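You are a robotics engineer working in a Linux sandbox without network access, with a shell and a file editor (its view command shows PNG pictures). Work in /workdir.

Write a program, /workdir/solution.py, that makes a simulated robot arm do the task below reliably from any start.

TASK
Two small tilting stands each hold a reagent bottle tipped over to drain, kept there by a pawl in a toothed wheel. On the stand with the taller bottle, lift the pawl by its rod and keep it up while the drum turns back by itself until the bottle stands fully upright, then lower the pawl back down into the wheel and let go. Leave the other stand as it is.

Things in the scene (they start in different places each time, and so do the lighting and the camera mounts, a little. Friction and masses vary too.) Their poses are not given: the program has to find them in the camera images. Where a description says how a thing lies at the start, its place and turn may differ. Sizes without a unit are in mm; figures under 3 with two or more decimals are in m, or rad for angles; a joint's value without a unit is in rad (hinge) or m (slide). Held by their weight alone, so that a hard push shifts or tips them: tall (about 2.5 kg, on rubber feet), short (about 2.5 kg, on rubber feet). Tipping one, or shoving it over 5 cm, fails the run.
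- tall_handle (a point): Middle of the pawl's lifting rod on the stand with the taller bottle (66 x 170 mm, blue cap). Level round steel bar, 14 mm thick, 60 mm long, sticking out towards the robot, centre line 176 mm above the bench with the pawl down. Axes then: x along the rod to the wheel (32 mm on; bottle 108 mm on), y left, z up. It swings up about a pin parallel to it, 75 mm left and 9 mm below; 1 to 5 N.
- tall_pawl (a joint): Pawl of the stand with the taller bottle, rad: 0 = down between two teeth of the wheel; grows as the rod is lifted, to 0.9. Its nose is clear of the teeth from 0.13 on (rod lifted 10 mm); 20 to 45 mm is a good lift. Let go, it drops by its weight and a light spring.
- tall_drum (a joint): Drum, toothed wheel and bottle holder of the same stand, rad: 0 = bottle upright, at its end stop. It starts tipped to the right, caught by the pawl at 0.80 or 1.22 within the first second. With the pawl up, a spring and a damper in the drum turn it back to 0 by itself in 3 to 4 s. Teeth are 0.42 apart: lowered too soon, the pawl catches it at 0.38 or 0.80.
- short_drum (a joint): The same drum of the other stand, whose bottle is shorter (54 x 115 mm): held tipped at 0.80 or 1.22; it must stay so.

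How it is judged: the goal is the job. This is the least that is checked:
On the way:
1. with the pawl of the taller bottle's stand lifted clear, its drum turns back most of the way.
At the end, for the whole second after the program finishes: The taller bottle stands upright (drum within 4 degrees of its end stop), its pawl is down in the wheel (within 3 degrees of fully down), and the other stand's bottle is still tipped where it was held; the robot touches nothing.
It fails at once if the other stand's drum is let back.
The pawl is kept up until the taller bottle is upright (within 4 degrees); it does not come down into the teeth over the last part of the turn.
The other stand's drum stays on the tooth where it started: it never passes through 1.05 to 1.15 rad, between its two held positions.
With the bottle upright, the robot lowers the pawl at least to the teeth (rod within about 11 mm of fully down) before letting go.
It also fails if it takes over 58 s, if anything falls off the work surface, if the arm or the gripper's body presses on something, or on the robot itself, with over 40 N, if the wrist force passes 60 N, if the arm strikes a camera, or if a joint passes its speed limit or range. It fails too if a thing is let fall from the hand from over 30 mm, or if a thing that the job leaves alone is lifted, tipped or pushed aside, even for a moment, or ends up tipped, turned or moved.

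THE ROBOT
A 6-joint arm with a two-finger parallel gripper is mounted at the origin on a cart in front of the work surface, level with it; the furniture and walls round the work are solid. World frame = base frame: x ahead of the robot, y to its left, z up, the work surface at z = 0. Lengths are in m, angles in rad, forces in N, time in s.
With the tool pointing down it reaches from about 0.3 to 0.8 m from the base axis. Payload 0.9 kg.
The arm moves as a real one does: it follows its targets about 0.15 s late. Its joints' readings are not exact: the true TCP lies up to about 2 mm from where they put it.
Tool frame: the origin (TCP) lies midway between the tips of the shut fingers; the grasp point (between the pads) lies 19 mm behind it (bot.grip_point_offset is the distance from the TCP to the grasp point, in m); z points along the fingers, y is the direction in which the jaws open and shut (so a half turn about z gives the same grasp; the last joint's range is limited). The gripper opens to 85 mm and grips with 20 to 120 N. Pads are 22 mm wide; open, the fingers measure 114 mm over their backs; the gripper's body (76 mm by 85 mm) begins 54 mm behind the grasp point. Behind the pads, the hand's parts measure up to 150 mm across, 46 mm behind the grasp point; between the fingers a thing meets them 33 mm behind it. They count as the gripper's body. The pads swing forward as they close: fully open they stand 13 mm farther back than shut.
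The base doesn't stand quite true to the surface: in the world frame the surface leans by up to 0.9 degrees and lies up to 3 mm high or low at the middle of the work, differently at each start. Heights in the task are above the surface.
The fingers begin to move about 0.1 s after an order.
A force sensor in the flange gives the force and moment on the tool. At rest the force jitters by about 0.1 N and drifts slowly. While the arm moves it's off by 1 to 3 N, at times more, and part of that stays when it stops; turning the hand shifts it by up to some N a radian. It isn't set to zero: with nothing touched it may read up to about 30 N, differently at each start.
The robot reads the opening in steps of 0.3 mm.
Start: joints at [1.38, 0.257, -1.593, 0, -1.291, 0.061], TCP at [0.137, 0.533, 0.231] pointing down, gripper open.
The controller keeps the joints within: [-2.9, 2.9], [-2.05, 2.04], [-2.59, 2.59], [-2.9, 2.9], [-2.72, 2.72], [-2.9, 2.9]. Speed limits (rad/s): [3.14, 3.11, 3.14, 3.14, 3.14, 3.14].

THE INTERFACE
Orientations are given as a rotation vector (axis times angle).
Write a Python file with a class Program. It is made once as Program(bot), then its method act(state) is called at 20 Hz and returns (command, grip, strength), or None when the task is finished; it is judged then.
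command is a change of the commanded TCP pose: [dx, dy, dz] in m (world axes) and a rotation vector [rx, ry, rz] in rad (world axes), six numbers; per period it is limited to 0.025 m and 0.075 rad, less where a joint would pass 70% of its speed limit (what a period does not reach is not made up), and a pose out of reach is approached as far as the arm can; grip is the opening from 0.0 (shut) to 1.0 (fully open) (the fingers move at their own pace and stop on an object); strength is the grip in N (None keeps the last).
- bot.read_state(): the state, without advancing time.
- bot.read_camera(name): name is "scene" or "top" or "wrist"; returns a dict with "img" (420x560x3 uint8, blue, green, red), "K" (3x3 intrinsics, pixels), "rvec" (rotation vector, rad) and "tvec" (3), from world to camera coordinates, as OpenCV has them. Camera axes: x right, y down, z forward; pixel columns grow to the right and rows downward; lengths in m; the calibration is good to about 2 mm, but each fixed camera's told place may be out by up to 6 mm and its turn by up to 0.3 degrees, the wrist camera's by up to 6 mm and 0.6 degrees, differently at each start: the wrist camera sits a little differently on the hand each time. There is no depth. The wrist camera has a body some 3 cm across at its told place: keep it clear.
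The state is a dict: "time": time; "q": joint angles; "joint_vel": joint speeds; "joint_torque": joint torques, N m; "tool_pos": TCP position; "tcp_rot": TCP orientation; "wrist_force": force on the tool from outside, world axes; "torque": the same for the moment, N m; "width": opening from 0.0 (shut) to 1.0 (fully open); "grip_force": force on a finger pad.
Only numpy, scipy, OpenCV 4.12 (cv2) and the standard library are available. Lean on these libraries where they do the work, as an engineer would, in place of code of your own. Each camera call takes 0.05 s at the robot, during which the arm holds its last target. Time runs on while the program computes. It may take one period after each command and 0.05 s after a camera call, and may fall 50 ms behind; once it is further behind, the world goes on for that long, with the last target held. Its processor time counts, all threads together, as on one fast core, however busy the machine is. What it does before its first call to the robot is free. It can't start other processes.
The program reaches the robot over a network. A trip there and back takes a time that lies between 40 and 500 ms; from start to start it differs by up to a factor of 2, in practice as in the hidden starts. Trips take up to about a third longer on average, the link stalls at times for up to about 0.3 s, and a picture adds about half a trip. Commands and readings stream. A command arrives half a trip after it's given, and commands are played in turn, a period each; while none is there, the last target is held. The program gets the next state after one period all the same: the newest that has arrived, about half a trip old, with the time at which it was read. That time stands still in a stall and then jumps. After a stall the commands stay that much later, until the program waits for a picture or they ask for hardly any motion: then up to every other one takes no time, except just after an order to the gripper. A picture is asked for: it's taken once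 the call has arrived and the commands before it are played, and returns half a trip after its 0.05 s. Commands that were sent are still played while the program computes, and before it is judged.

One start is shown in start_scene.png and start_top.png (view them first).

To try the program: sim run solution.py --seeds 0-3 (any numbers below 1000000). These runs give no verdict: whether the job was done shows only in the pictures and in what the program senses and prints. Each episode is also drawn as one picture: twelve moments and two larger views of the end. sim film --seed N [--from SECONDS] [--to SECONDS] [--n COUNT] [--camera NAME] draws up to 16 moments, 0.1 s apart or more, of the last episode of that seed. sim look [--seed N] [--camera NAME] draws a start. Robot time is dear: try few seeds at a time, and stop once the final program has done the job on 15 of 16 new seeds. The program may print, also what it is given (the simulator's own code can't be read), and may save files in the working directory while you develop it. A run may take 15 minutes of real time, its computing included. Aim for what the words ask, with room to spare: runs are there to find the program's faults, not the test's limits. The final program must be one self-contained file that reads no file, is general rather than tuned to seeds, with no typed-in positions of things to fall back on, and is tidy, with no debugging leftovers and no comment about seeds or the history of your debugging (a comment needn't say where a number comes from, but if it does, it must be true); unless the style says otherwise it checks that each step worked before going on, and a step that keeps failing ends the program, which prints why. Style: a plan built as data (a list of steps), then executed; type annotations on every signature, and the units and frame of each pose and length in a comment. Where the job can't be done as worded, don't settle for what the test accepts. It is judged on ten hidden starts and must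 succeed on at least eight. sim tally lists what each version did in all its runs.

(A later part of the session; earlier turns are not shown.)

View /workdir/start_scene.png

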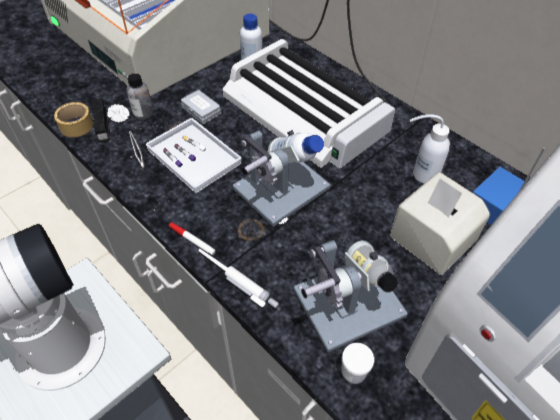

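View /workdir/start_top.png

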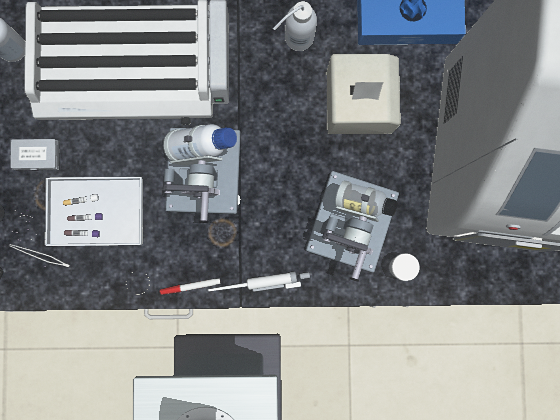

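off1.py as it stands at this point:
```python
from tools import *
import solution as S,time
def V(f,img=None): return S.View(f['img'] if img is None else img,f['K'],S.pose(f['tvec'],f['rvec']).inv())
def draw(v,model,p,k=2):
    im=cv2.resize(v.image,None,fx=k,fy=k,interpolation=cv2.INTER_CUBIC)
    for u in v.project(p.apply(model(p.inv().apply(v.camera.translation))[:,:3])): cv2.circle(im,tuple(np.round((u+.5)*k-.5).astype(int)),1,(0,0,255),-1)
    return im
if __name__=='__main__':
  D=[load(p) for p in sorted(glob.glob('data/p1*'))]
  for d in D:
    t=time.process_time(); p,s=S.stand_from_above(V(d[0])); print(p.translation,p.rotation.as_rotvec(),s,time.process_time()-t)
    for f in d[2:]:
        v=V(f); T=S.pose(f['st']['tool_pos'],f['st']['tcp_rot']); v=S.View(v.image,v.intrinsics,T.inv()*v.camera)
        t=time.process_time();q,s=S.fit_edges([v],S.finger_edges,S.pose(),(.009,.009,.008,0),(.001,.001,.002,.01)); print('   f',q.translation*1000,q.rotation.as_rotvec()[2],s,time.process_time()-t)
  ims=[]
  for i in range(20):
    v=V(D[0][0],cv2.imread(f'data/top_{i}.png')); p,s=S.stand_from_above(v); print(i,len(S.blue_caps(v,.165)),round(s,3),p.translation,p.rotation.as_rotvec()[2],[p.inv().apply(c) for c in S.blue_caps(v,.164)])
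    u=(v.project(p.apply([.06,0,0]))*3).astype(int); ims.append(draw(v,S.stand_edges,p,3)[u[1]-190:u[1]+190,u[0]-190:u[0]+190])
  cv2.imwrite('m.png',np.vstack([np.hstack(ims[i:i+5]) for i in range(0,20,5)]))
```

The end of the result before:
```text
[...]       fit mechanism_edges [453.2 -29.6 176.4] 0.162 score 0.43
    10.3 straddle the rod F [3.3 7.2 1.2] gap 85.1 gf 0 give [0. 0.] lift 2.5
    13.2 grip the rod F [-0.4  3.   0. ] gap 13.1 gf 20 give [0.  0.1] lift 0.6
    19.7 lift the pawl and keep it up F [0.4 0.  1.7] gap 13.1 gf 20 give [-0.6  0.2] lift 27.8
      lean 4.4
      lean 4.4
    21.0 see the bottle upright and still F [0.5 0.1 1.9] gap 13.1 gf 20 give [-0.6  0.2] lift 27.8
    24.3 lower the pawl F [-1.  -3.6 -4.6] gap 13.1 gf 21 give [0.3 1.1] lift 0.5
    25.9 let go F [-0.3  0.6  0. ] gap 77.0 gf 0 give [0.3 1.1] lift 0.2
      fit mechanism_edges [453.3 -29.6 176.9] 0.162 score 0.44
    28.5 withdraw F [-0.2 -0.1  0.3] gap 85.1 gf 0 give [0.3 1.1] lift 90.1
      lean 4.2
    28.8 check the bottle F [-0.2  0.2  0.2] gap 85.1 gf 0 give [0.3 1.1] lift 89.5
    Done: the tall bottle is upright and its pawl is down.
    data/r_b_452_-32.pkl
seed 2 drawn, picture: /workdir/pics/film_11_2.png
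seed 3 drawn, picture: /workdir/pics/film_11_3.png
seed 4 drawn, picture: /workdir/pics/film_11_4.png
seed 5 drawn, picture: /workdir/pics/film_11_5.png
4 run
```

```bash
cd /workdir; cat > verify.py <<'E'
from off1 import *
import sys
PM=S.Pose.from_matrix
rows=[]
def part(e,sel):
    return lambda eye:S.mechanism_edges(eye)[sel]
for p in sorted(glob.glob(sys.argv[1])):
    L=load(p); F=[f for f in L['fits'] if f[0]=='mechanism_edges']; a,b=F[-2][1][0][0],F[-1][1][0][0]
    g=lambda i:cv2.GaussianBlur(i.mean(2).astype(np.float32),(0,0),1)
    def shift(y0,y1,x0,x1):
        A,B=[cv2.magnitude(cv2.Sobel(g(i),5,1,0),cv2.Sobel(g(i),5,0,1))**.5 for i in (a,b)]
        m=cv2.matchTemplate(cv2.resize(B[y0-10:y1+10,x0-10:x1+10],None,fx=4,fy=4),cv2.resize(A[y0:y1,x0:x1],None,fx=4,fy=4),cv2.TM_CCOEFF_NORMED); return (np.array(cv2.minMaxLoc(m)[3])-40)/4
    print(p,'arm px',shift(195,275,200,310),'post px',shift(70,180,12,70))
    rows.append(np.hstack([a,b,cv2.addWeighted(a,.5,b,.5,0)]))
    st=L['st']; steps=dict(L['steps']); i0=steps['grip the rod']+20; f0=st[i0]['wrist_force']
    f=np.array([R.from_rotvec(s['tcp_rot']).inv().apply(s['wrist_force']-f0) for s in st[i0:steps['let go']]]); print('  peak',abs(f).max(0),'rms',np.sqrt((f**2).mean(0)))
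cv2.imwrite('m.png',np.vstack(rows))
E
python3 verify.py 'data/r_b*'
```

View /workdir/m.png

View /workdir/pics/film_11_3.png

```text
data/r_b_416_-323.pkl arm px [ 1.  -2.5] post px [-1.75 -4.  ]
  peak [6.088  4.0784 6.056 ] rms [1.9941 1.917  2.2513]
data/r_b_441_-59.pkl arm px [ 1.25 -1.  ] post px [ 1.25 -1.5 ]
  peak [6.0799 5.7974 2.993 ] rms [2.5808 2.2201 1.112 ]
data/r_b_447_-352.pkl arm px [-3.  -6.5] post px [-1.75 -5.  ]
  peak [5.1777 8.6857 4.4377] rms [2.572  3.9837 1.2354]
data/r_b_452_-32.pkl arm px [-5.75 -1.75] post px [-10.    -2.25]
  peak [5.6585 7.1964 4.6415] rms [2.5548 2.1459 1.7559]
```

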